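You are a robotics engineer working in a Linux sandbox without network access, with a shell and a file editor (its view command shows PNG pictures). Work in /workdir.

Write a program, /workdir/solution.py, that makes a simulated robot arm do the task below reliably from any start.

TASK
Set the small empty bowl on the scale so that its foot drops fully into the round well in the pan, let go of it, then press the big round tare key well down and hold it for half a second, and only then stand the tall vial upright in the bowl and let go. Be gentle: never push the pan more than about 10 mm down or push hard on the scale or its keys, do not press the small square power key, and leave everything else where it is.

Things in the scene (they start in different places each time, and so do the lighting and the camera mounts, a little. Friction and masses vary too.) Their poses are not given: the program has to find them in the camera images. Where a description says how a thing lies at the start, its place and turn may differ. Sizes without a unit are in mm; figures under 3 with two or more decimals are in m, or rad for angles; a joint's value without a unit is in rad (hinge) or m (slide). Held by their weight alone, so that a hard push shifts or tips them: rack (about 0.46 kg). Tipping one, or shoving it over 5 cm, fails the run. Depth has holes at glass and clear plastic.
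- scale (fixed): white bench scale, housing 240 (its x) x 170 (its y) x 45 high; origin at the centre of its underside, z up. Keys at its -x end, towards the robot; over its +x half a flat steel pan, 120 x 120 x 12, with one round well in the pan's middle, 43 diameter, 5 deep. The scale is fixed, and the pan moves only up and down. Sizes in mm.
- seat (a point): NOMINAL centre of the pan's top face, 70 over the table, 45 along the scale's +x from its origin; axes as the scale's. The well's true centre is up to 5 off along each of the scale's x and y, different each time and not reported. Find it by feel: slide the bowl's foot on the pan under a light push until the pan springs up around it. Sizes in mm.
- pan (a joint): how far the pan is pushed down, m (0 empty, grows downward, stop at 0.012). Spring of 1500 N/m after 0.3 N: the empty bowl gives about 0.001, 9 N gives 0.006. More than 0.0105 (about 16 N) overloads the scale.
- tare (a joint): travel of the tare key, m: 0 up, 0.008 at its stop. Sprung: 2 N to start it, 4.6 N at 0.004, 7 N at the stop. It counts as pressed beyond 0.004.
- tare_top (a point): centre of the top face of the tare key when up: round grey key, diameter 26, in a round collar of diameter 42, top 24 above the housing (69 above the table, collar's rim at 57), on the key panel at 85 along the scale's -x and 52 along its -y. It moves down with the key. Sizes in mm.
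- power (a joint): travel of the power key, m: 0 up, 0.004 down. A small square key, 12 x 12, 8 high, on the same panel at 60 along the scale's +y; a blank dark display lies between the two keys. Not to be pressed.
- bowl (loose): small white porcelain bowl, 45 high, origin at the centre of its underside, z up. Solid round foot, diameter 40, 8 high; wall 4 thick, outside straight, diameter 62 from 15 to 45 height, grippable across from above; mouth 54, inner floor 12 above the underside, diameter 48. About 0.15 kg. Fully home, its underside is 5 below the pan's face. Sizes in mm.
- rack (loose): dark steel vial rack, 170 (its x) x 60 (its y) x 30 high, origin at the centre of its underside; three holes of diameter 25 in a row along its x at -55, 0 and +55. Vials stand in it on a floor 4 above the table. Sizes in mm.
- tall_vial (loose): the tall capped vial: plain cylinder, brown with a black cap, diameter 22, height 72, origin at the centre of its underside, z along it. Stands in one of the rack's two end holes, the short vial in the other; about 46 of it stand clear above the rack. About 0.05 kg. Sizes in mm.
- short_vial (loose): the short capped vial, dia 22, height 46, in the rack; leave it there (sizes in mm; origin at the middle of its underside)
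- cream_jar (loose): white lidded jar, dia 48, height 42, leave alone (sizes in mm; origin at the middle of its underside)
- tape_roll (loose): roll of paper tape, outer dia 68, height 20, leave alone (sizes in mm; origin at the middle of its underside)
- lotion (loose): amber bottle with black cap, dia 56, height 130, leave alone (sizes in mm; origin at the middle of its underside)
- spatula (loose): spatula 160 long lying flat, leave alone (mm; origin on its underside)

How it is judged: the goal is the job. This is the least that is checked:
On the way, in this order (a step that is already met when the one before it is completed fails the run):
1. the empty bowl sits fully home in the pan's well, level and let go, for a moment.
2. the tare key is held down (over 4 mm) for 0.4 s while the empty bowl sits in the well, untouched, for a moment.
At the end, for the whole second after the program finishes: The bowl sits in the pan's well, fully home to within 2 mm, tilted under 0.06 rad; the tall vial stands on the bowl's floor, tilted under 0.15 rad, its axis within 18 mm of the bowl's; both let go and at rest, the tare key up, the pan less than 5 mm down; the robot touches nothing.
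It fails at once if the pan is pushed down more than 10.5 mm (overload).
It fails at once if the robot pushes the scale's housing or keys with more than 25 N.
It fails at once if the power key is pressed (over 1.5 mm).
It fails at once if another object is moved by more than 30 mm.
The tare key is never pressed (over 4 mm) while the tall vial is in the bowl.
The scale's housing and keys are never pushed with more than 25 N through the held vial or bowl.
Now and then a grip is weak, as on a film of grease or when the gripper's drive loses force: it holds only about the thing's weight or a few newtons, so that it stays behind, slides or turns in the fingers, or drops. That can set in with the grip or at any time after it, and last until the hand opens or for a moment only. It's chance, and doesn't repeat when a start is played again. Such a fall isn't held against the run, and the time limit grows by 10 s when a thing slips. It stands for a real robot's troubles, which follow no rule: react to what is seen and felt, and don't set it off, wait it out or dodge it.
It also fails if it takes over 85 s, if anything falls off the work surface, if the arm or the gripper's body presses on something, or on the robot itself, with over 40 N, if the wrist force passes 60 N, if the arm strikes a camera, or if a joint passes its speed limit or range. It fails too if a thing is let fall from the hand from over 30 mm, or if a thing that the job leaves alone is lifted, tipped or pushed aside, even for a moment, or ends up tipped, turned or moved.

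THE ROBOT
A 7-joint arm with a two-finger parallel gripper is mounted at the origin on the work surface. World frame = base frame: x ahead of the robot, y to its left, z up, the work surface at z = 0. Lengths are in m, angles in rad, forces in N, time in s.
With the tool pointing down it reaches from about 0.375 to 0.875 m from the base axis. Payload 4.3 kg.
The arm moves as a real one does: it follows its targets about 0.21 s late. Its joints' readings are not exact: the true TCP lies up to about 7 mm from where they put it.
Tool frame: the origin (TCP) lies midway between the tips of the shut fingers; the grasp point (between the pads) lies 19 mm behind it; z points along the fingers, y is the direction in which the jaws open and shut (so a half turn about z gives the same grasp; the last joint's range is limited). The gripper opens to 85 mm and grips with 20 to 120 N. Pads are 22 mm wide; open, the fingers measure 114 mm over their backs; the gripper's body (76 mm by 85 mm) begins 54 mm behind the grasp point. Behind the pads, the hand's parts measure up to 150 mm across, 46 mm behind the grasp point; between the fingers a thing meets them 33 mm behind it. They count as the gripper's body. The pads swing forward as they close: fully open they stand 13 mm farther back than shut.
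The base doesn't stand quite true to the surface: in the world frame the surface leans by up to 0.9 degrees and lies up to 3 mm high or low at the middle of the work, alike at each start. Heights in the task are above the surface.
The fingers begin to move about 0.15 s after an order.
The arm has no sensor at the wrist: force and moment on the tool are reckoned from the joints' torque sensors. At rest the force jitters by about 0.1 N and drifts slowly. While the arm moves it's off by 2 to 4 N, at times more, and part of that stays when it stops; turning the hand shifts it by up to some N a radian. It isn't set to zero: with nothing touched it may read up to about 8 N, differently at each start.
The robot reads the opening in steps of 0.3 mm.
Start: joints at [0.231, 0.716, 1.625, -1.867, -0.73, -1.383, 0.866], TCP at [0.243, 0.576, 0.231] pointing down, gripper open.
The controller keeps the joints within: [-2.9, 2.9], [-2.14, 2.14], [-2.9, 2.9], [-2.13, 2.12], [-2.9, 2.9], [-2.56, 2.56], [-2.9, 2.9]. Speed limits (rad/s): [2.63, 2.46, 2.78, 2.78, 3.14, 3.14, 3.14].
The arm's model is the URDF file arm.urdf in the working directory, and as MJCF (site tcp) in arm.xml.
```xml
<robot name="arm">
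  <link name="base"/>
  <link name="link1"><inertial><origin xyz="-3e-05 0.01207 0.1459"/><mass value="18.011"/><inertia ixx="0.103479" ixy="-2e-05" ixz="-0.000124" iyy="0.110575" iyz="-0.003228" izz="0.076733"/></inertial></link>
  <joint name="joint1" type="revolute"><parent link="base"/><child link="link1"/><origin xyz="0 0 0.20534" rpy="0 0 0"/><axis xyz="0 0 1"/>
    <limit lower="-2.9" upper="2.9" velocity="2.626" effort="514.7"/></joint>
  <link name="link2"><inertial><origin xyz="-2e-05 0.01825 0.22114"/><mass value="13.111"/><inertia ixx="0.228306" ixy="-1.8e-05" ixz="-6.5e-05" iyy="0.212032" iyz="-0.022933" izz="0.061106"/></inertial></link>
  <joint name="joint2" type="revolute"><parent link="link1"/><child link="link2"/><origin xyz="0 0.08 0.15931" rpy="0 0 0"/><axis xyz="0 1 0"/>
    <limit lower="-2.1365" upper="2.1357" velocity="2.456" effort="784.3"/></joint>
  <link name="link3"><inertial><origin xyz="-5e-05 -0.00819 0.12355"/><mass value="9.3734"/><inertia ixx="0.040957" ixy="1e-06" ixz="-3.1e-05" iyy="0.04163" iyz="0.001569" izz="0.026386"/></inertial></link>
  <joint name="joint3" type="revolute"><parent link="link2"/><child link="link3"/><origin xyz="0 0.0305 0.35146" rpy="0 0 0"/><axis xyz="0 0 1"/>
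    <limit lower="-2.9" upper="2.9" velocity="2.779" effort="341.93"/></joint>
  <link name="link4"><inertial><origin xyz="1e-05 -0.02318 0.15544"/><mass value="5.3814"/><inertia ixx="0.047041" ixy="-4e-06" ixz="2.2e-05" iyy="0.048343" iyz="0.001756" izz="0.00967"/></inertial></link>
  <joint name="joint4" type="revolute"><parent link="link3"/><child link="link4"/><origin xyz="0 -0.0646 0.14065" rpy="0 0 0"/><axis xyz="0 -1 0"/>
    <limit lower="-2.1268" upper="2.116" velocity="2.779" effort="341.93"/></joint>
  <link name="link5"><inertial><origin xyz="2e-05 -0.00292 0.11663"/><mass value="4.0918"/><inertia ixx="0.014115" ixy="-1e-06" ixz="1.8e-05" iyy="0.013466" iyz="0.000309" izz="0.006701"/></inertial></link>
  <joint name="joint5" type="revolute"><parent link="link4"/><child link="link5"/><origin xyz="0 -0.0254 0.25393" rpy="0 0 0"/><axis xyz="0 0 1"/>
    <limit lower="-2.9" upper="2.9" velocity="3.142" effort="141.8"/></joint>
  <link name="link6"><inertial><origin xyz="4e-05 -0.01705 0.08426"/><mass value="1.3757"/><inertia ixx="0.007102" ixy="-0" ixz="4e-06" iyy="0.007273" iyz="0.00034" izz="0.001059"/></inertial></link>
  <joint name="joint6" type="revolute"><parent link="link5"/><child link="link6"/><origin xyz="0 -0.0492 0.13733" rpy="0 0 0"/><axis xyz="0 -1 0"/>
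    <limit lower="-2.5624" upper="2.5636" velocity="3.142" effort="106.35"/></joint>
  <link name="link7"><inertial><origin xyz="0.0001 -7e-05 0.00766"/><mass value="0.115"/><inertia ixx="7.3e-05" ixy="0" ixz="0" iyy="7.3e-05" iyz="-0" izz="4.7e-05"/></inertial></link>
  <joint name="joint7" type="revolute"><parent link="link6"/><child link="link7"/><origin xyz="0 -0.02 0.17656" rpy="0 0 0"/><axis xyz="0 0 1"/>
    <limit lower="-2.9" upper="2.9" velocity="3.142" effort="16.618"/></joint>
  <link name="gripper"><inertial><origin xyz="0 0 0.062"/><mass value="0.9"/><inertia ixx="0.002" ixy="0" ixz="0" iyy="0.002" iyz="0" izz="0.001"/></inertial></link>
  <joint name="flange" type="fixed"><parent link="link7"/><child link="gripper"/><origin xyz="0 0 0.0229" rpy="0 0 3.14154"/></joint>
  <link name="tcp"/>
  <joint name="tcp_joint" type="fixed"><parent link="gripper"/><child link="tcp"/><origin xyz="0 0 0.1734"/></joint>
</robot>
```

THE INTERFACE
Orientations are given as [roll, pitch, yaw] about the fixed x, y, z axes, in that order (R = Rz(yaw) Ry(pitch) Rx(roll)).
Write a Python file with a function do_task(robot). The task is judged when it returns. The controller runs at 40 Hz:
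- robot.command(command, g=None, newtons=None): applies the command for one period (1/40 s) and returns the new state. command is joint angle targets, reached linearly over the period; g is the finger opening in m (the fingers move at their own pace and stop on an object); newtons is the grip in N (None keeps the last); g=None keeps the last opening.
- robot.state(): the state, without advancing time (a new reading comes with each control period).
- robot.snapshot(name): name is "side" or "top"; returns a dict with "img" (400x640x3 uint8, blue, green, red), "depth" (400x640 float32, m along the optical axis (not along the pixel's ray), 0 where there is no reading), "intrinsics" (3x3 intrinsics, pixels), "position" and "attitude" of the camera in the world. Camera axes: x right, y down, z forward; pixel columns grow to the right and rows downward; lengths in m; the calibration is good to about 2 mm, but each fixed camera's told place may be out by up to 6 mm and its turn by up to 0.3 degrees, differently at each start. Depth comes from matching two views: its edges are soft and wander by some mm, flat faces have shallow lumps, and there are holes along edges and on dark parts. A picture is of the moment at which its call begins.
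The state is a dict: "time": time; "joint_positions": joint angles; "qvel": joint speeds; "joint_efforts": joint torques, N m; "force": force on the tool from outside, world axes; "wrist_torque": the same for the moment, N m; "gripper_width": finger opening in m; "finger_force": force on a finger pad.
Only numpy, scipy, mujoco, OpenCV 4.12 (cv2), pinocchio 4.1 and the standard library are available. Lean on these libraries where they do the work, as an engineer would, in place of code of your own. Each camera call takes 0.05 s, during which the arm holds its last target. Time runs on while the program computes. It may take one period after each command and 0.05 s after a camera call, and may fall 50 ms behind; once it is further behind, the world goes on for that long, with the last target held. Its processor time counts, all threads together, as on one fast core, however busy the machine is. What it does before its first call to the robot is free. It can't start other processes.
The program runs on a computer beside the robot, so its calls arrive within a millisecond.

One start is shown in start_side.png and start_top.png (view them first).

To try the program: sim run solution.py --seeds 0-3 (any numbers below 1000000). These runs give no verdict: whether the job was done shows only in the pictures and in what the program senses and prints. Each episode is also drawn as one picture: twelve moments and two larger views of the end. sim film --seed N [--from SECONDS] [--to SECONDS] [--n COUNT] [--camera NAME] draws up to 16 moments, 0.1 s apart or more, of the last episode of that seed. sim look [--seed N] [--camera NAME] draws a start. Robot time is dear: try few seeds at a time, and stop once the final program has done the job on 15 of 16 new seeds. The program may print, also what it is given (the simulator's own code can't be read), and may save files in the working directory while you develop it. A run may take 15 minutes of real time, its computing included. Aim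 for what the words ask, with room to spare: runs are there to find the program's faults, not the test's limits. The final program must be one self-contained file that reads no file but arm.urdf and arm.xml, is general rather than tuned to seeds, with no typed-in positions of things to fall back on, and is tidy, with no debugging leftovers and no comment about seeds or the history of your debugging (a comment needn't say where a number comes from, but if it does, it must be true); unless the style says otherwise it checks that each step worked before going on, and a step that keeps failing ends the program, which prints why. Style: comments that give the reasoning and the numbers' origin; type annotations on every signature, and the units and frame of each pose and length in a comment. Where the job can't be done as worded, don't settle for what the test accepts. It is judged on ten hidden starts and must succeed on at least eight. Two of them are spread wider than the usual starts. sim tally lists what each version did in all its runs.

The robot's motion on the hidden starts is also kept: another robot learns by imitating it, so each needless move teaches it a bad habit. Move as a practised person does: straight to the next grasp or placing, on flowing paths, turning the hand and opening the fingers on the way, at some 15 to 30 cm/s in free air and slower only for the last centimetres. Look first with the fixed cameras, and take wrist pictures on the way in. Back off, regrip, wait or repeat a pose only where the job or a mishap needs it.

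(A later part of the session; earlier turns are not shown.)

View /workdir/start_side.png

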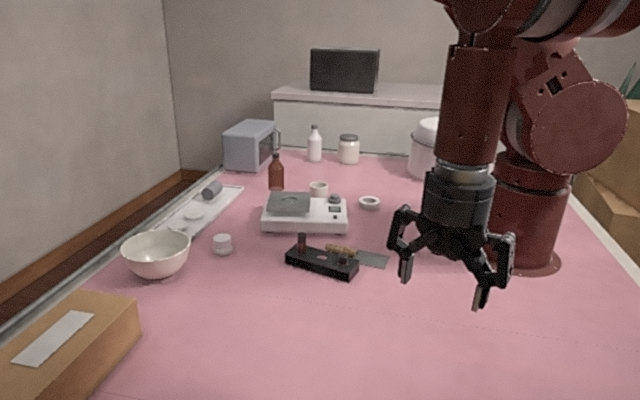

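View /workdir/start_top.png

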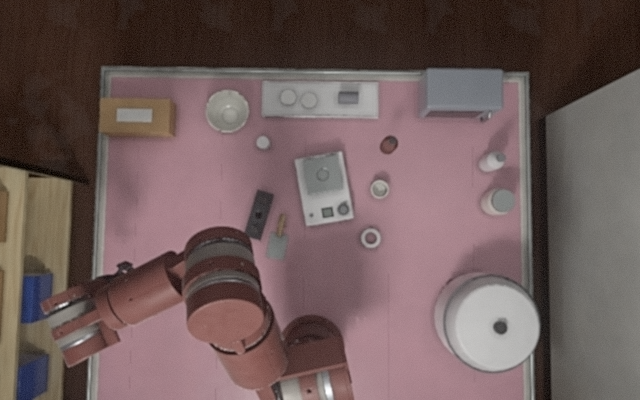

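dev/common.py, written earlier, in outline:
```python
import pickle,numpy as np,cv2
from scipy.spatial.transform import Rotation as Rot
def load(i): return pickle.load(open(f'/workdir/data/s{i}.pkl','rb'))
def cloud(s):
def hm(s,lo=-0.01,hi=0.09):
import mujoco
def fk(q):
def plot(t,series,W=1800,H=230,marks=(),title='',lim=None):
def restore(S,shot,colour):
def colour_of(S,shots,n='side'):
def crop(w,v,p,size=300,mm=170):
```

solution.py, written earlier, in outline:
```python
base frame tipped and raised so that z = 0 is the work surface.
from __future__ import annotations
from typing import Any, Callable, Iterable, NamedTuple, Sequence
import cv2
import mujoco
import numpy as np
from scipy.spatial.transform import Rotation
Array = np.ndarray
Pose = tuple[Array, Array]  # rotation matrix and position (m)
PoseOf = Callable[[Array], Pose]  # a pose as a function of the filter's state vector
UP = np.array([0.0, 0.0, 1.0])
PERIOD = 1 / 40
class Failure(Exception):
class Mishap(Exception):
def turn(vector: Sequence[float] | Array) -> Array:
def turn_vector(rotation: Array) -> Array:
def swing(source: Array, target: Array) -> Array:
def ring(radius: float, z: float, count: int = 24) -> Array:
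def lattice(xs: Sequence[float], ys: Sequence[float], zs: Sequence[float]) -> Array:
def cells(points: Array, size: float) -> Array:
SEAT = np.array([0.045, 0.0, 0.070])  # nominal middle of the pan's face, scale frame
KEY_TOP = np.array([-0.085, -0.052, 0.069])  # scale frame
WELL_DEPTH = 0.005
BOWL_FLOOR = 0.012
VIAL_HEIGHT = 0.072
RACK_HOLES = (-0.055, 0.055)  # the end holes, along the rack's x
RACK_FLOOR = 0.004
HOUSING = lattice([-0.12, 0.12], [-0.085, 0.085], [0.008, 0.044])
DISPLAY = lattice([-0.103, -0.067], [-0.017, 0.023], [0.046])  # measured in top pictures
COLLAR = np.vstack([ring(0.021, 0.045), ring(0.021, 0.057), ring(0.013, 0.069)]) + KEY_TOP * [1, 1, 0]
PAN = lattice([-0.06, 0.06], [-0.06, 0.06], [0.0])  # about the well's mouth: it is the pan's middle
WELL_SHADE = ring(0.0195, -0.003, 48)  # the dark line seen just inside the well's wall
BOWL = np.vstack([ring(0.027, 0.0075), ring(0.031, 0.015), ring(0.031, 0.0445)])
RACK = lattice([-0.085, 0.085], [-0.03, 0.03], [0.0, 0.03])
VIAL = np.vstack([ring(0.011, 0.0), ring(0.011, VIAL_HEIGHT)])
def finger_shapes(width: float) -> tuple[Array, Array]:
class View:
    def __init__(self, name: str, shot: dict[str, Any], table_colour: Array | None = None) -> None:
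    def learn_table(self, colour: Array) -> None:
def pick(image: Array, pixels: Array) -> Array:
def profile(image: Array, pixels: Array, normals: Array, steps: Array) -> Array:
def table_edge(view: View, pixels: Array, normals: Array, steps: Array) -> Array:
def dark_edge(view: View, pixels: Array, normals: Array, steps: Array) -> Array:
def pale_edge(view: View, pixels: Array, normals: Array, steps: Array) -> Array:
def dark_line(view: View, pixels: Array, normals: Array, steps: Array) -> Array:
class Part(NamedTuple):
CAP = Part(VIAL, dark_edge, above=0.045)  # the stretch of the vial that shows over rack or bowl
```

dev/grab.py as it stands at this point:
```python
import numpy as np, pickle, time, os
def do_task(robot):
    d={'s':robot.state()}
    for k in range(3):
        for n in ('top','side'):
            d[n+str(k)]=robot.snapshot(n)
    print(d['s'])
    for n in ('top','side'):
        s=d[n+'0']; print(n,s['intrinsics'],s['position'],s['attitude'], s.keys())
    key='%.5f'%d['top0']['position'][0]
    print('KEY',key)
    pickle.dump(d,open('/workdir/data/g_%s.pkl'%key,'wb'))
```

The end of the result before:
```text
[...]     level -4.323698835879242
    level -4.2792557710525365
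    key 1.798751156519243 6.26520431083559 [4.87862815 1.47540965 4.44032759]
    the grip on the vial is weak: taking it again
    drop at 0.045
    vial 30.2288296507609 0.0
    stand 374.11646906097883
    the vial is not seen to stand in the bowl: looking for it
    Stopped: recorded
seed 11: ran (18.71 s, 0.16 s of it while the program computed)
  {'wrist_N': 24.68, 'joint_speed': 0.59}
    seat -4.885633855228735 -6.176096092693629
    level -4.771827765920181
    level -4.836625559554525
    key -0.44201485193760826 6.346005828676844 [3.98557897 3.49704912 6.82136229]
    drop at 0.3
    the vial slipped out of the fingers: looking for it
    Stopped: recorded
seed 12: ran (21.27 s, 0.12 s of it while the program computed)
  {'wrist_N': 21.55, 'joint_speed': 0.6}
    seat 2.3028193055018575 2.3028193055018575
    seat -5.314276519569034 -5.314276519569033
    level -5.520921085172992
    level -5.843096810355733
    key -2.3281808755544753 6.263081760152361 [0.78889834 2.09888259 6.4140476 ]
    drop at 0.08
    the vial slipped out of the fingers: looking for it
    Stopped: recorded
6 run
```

```bash
cd /workdir; cat > dev/c5.py <<'E'
import sys; sys.path.insert(0,'/workdir')
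from common import *
import solution as S
np.set_printoptions(precision=1,suppress=True,linewidth=200)
tiles=[]
for i in sys.argv[1:]:
    log,shots,ev=run(i); col=colour_of(S,shots); row=[]
    for k,s in enumerate(shots[2:14]):
        if s[0]!='side': continue
        w,v=restore(S,s,col); h0=w.where('hand'); ok=w.align_hand(v); h=w.where('hand')
        J=w.linearise(lambda x:w.hand(x)[1]-w.pose('well',x)[1])[1]
        print(i,'%.1f'%s[1]['time'],ok,'d',(h-h0)*1000,'sd',np.sqrt(np.diag(J@w.cov@J.T))*1000,'at',h*100,'speed %.2f'%np.linalg.norm(fk(s[1]['joint_positions'])[2][:3]@s[1]['qvel']))
        im,m=crop(w,v,h+[0,0,.035],300,210); po=w.hand(w.x)
        for c in S.finger_shapes(s[1]['gripper_width']):
            for sg in(1,-1):
                for q in m(w.project(v,po,w.outline(v,po,S.Part(c*[1,sg,1],None))[0])[0]): cv2.circle(im,tuple(q),0,(0,255,0) if ok else (0,0,255),-1)
        for nm,c in(('bowl',S.BOWL),('well',S.PAN)):
            po=w.pose(nm,w.x)
            for q in m(w.project(v,po,w.outline(v,po,S.Part(c,None))[0])[0]): cv2.circle(im,tuple(q),0,(255,255,0),-1)
        tiles.append(im)
    print('well',w.x[w.at['well']]*1000,'surf',w.x[w.at['surface']]*1000,'joints',w.x[w.at['joints']]*1000,'delay',w.x[w.at['delay']]*1000)
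tiles+=[tiles[0]*0]*(-len(tiles)%6)
cv2.imwrite('pics/d.png',np.vstack([np.hstack(tiles[i:i+6]) for i in range(0,len(tiles),6)]))
E
python dev/c5.py 7 12
cat > dev/c6.py <<'E'
import sys; sys.path.insert(0,'/workdir')
from common import *
rows=[]
for i in sys.argv[1:]:
    log,shots,ev=run(i); t=[s for s in shots if s[0]=='top'][-1][2]['img']; sd=[s for s in shots if s[0]=='side'][-1][2]['img']
    rows.append(np.hstack([cv2.resize(t[90:300,190:460],None,fx=1.8,fy=1.8),cv2.resize(sd[120:330,190:460],None,fx=1.8,fy=1.8)]))
rows+=[rows[0]*0]*(len(rows)%2)
cv2.imwrite('pics/e.png',np.vstack([np.hstack(rows[i:i+2]) for i in range(0,len(rows),2)]))
E
python dev/c6.py 7 8 9 10 11 12
```

View /workdir/pics/d.png

View /workdir/pics/e.png

```text
7 1.2 True d [-0.2 -0.4 -0.2] sd [1.2 2.8 1.7] at [33.9 45.4 17.6] speed 0.27
7 1.8 True d [ 0.  -0.5 -0.2] sd [1.1 2.7 1.5] at [42.1 34.6 13. ] speed 0.24
7 2.3 True d [-0.  -0.3 -0.1] sd [1.  2.6 1.4] at [49.2 26.2  7. ] speed 0.19
7 2.7 True d [-0.  -0.3 -0.2] sd [1.  2.5 1.4] at [50.2 25.3  2.7] speed 0.09
7 4.2 True d [-0.   0.1 -0. ] sd [1.  2.6 1.4] at [53.8 21.3  8.8] speed 0.30
7 4.7 True d [-0.4  0.4  0. ] sd [1.  2.6 1.3] at [62.6  9.8 12.7] speed 0.28
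7 5.0 True d [-0.1  0.2  0. ] sd [1.  2.5 1.3] at [65.3  5.3 10.5] speed 0.11
7 6.3 True d [-0.  -0.1 -0. ] sd [1.  2.5 1.3] at [65.5  5.2  7.3] speed 0.00
7 7.6 True d [-0.1 -0.  -0. ] sd [1.  2.6 1.3] at [57.4  2.9 12.9] speed 0.28
7 7.9 True d [-0.1 -0.   0.1] sd [1.  2.5 1.3] at [52.6  1.5  9.9] speed 0.09
7 10.3 True d [ 0.  -0.1  0.3] sd [0.8 1.7 0.8] at [53.6 -6.5 11.9] speed 0.30
7 10.9 True d [-0.1  0.  -0.3] sd [0.8 1.7 0.8] at [ 56.8 -24.2  12.6] speed 0.30
well [-1.6  3.8 -0.8] surf [ 1.9 -7.  13. ] joints [ 0.1  2.2 -1.7 -2.7 -1.2 -1.5  0.8] delay [0.5]
12 0.8 True d [-0.3 -0.4 -1. ] sd [1.2 2.7 1.7] at [29.2 54.2 18.5] speed 0.29
12 1.4 True d [-0.5 -0.4 -0.8] sd [1.1 2.5 1.6] at [37.6 48.5 14.2] speed 0.18
12 1.9 True d [ 0.2 -0.4 -0.3] sd [1.1 2.5 1.5] at [45.5 43.7  7.4] speed 0.21
12 2.3 True d [-0.  -0.  -0.1] sd [1.  2.5 1.5] at [46.6 43.3  2.8] speed 0.08
12 3.8 True d [-0.1  0.1 -0.5] sd [1.  2.6 1.6] at [49.1 37.1  7.6] speed 0.31
12 4.4 True d [-0.   0.2  0.2] sd [0.9 2.5 1.4] at [54.8 20.4 11.3] speed 0.30
12 4.9 True d [-0.1  0.4  0.1] sd [0.9 2.5 1.3] at [59.1  6.3 12.4] speed 0.27
12 5.2 True d [-0.2  0.2  0.1] sd [0.9 2.5 1.3] at [60.6  1.5 10.4] speed 0.10
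12 6.0 True d [-0.  -0.1 -0.1] sd [0.8 2.5 1.3] at [60.9  1.5  7.9] speed 0.01
12 8.9 True d [-0.1 -0.1 -0.1] sd [0.8 2.5 1.3] at [61.   1.9  7.4] speed 0.02
12 10.2 True d [-0.5  0.   0. ] sd [0.9 2.6 1.3] at [52.5 -0.2 12.8] speed 0.27
12 10.5 True d [-0.2  0.1  0.2] sd [0.8 2.6 1.3] at [47.8 -0.9  9.7] speed 0.09
well [ 0.6 -5.3 -0.8] surf [ 3.8 -1.6 14.5] joints [-0.1  2.7 -0.3 -2.5 -0.4 -1.3  1.1] delay [1.]
```

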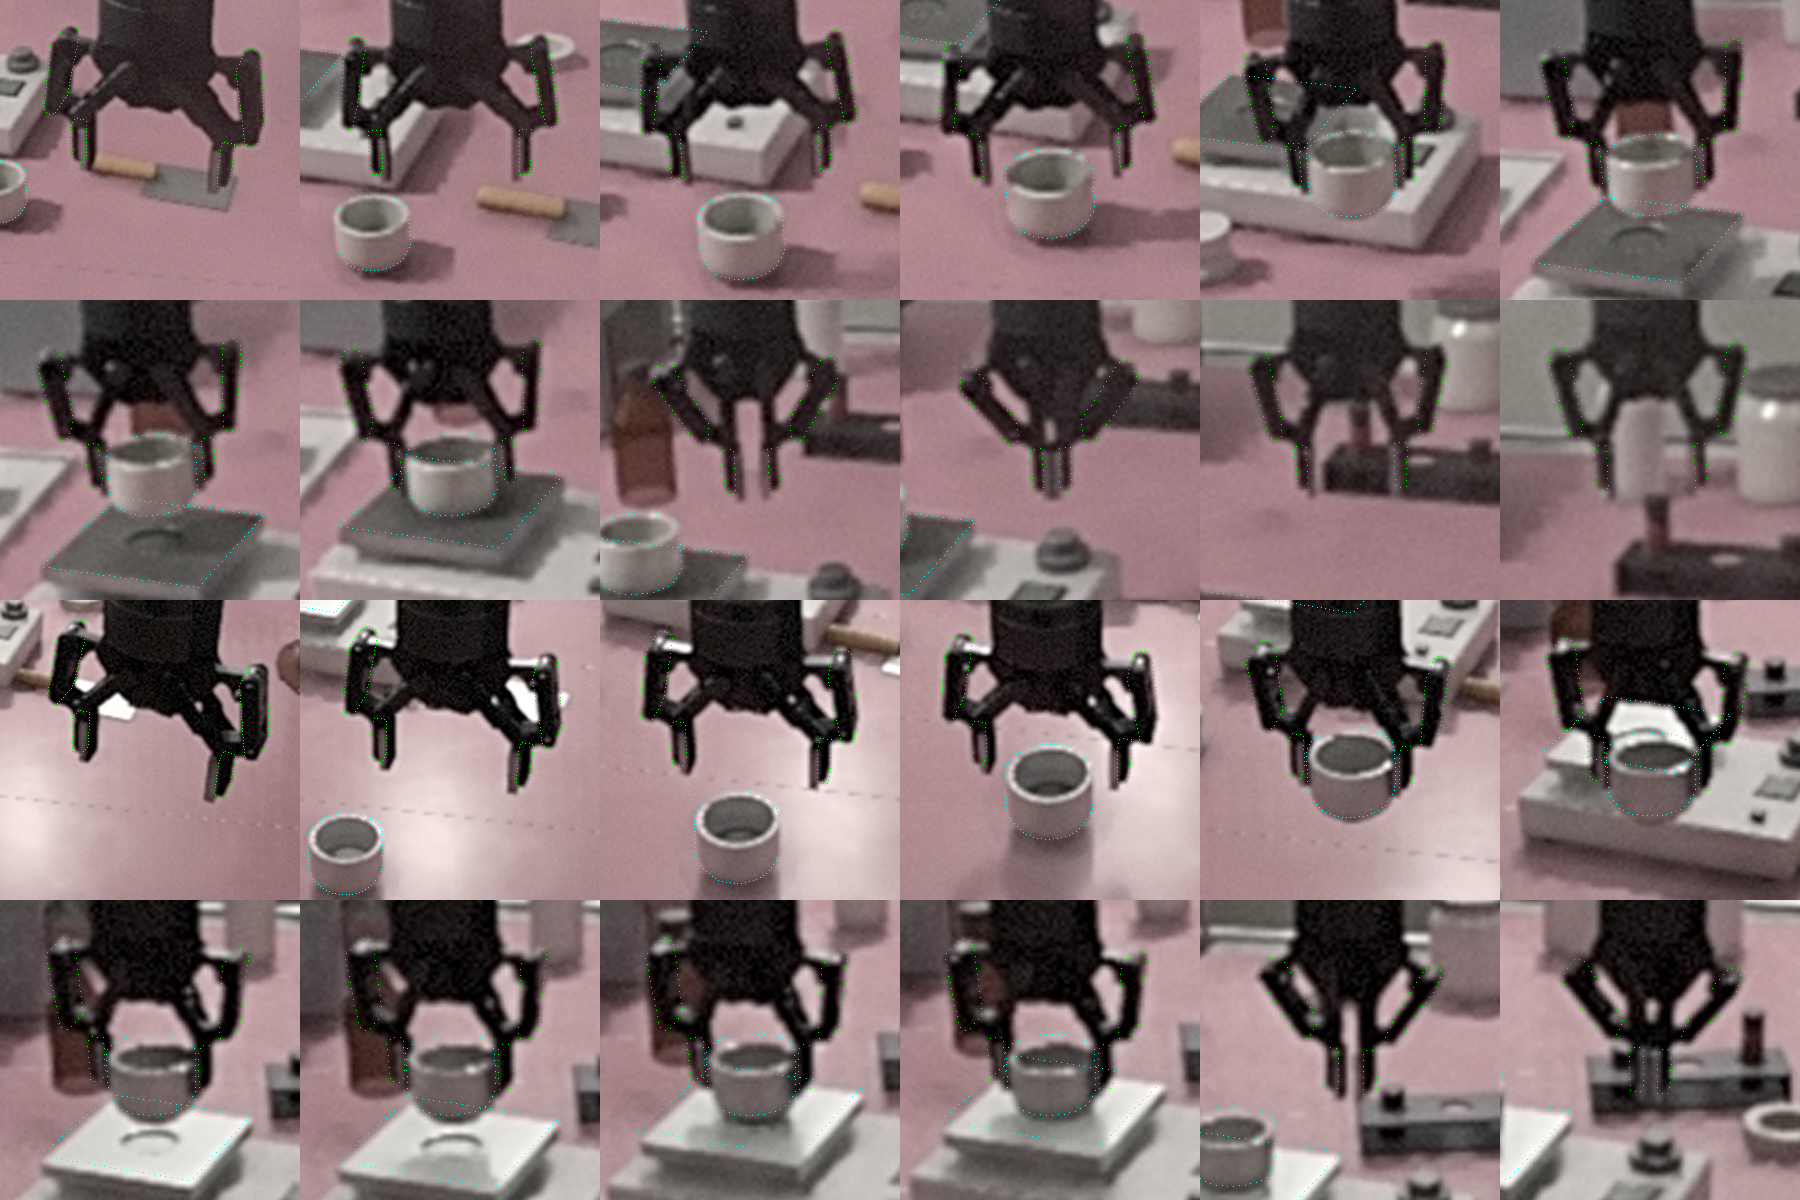

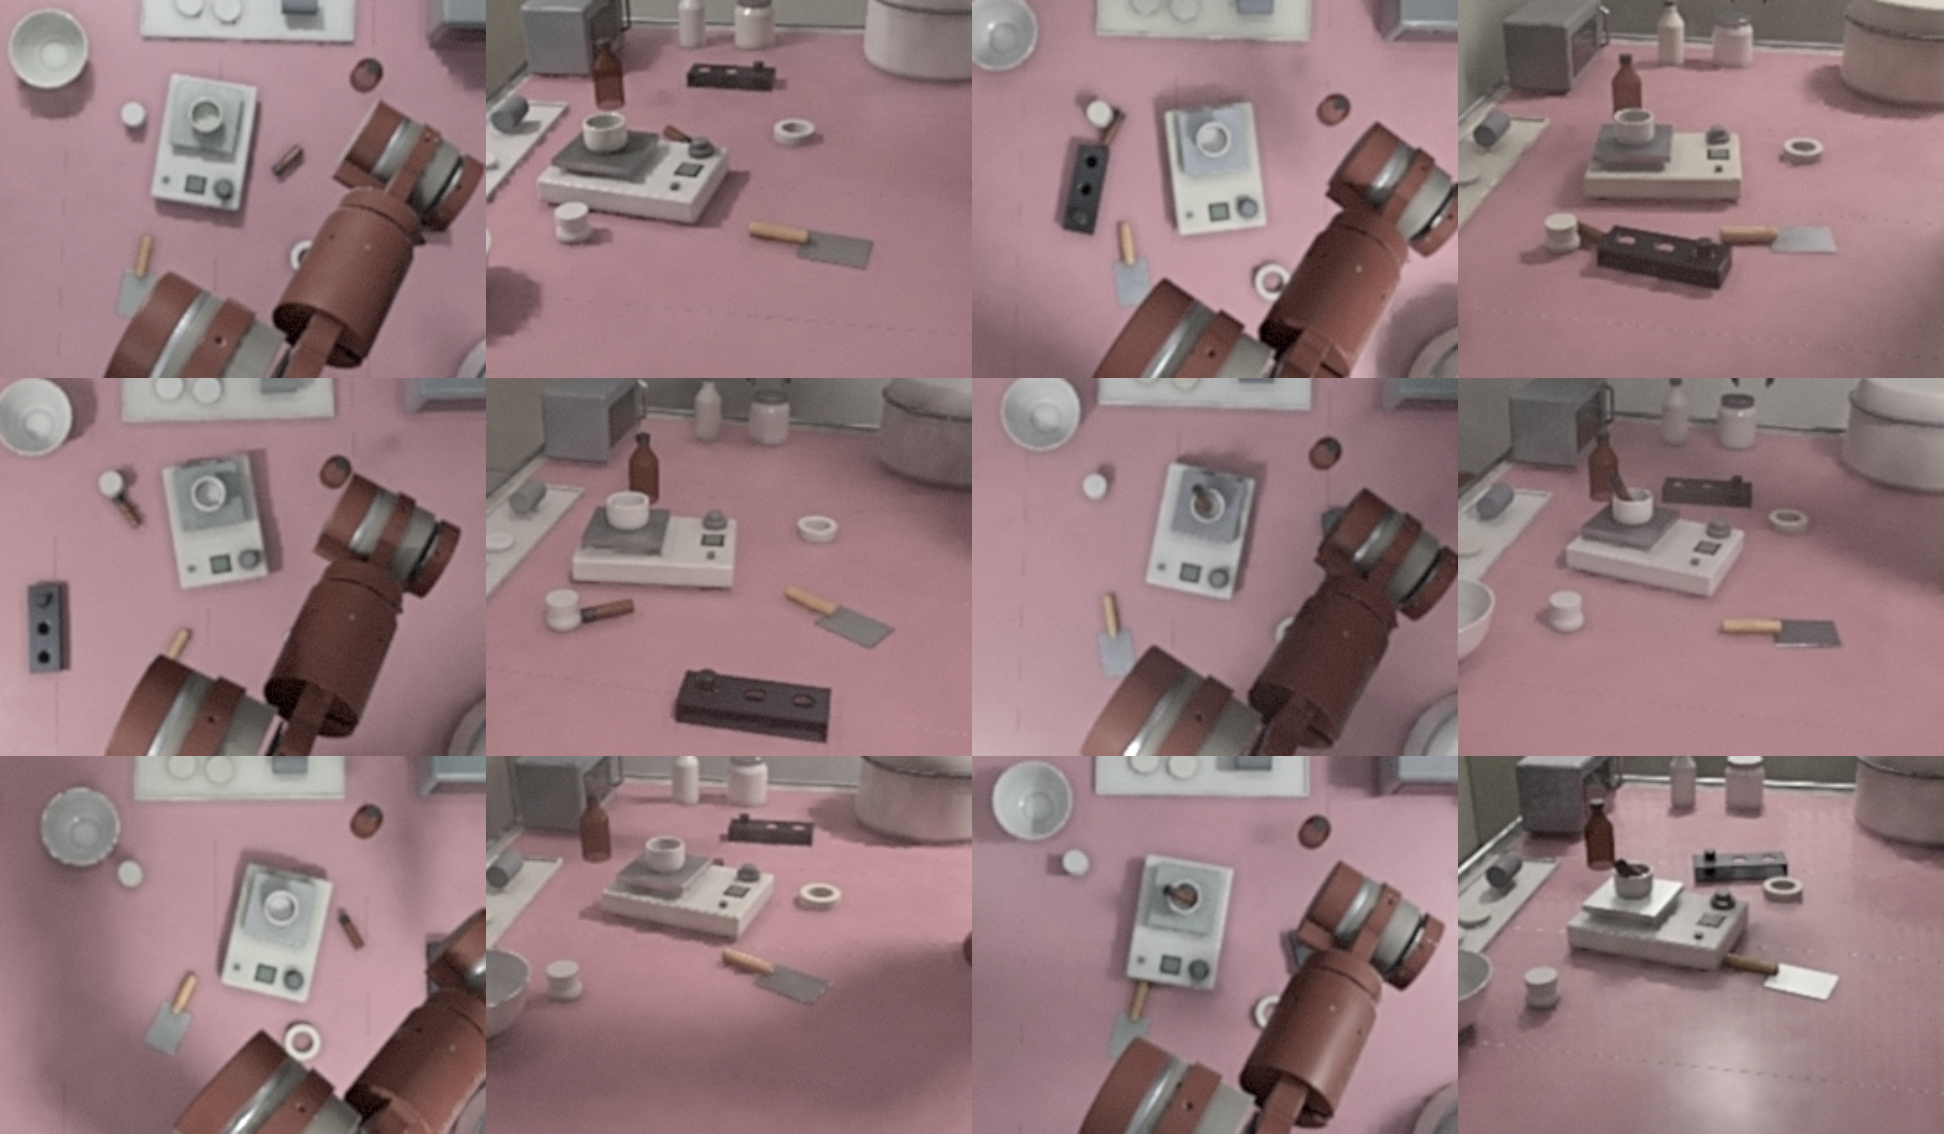

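```bash
cd /workdir; cat > dev/grab.py <<'E'
import pickle
def do_task(robot):
    d={'s':robot.state(),'side0':robot.snapshot('side'),'top0':robot.snapshot('top')}
    key='%.5f'%d['top0']['position'][0]; print('KEY',key)
    pickle.dump(d,open('/workdir/data/g_%s.pkl'%key,'wb'))
E
sim run dev/grab.py --seeds 12-47 > /tmp/out.txt; awk '/^seed [0-9]+:/{s=$2; sub(":","",s)} /KEY/{print $2, s}' /tmp/out.txt | while read k s; do mv data/g_$k.pkl data/s$s.pkl; done; ls data/s*.pkl | wc -l
python - <<'E'
import sys; sys.path.insert(0,'dev')
from common import *
D=[load(i) for i in range(12,48)]
t=[np.vstack([d['top0']['img'][95:295,170:480],d['side0']['img'][135:325,160:470]]) for d in D]
cv2.imwrite('pics/d.png',np.vstack([np.hstack(t[i:i+9]) for i in range(0,36,9)]))
E
```

View /workdir/pics/d.png

```text
48
```

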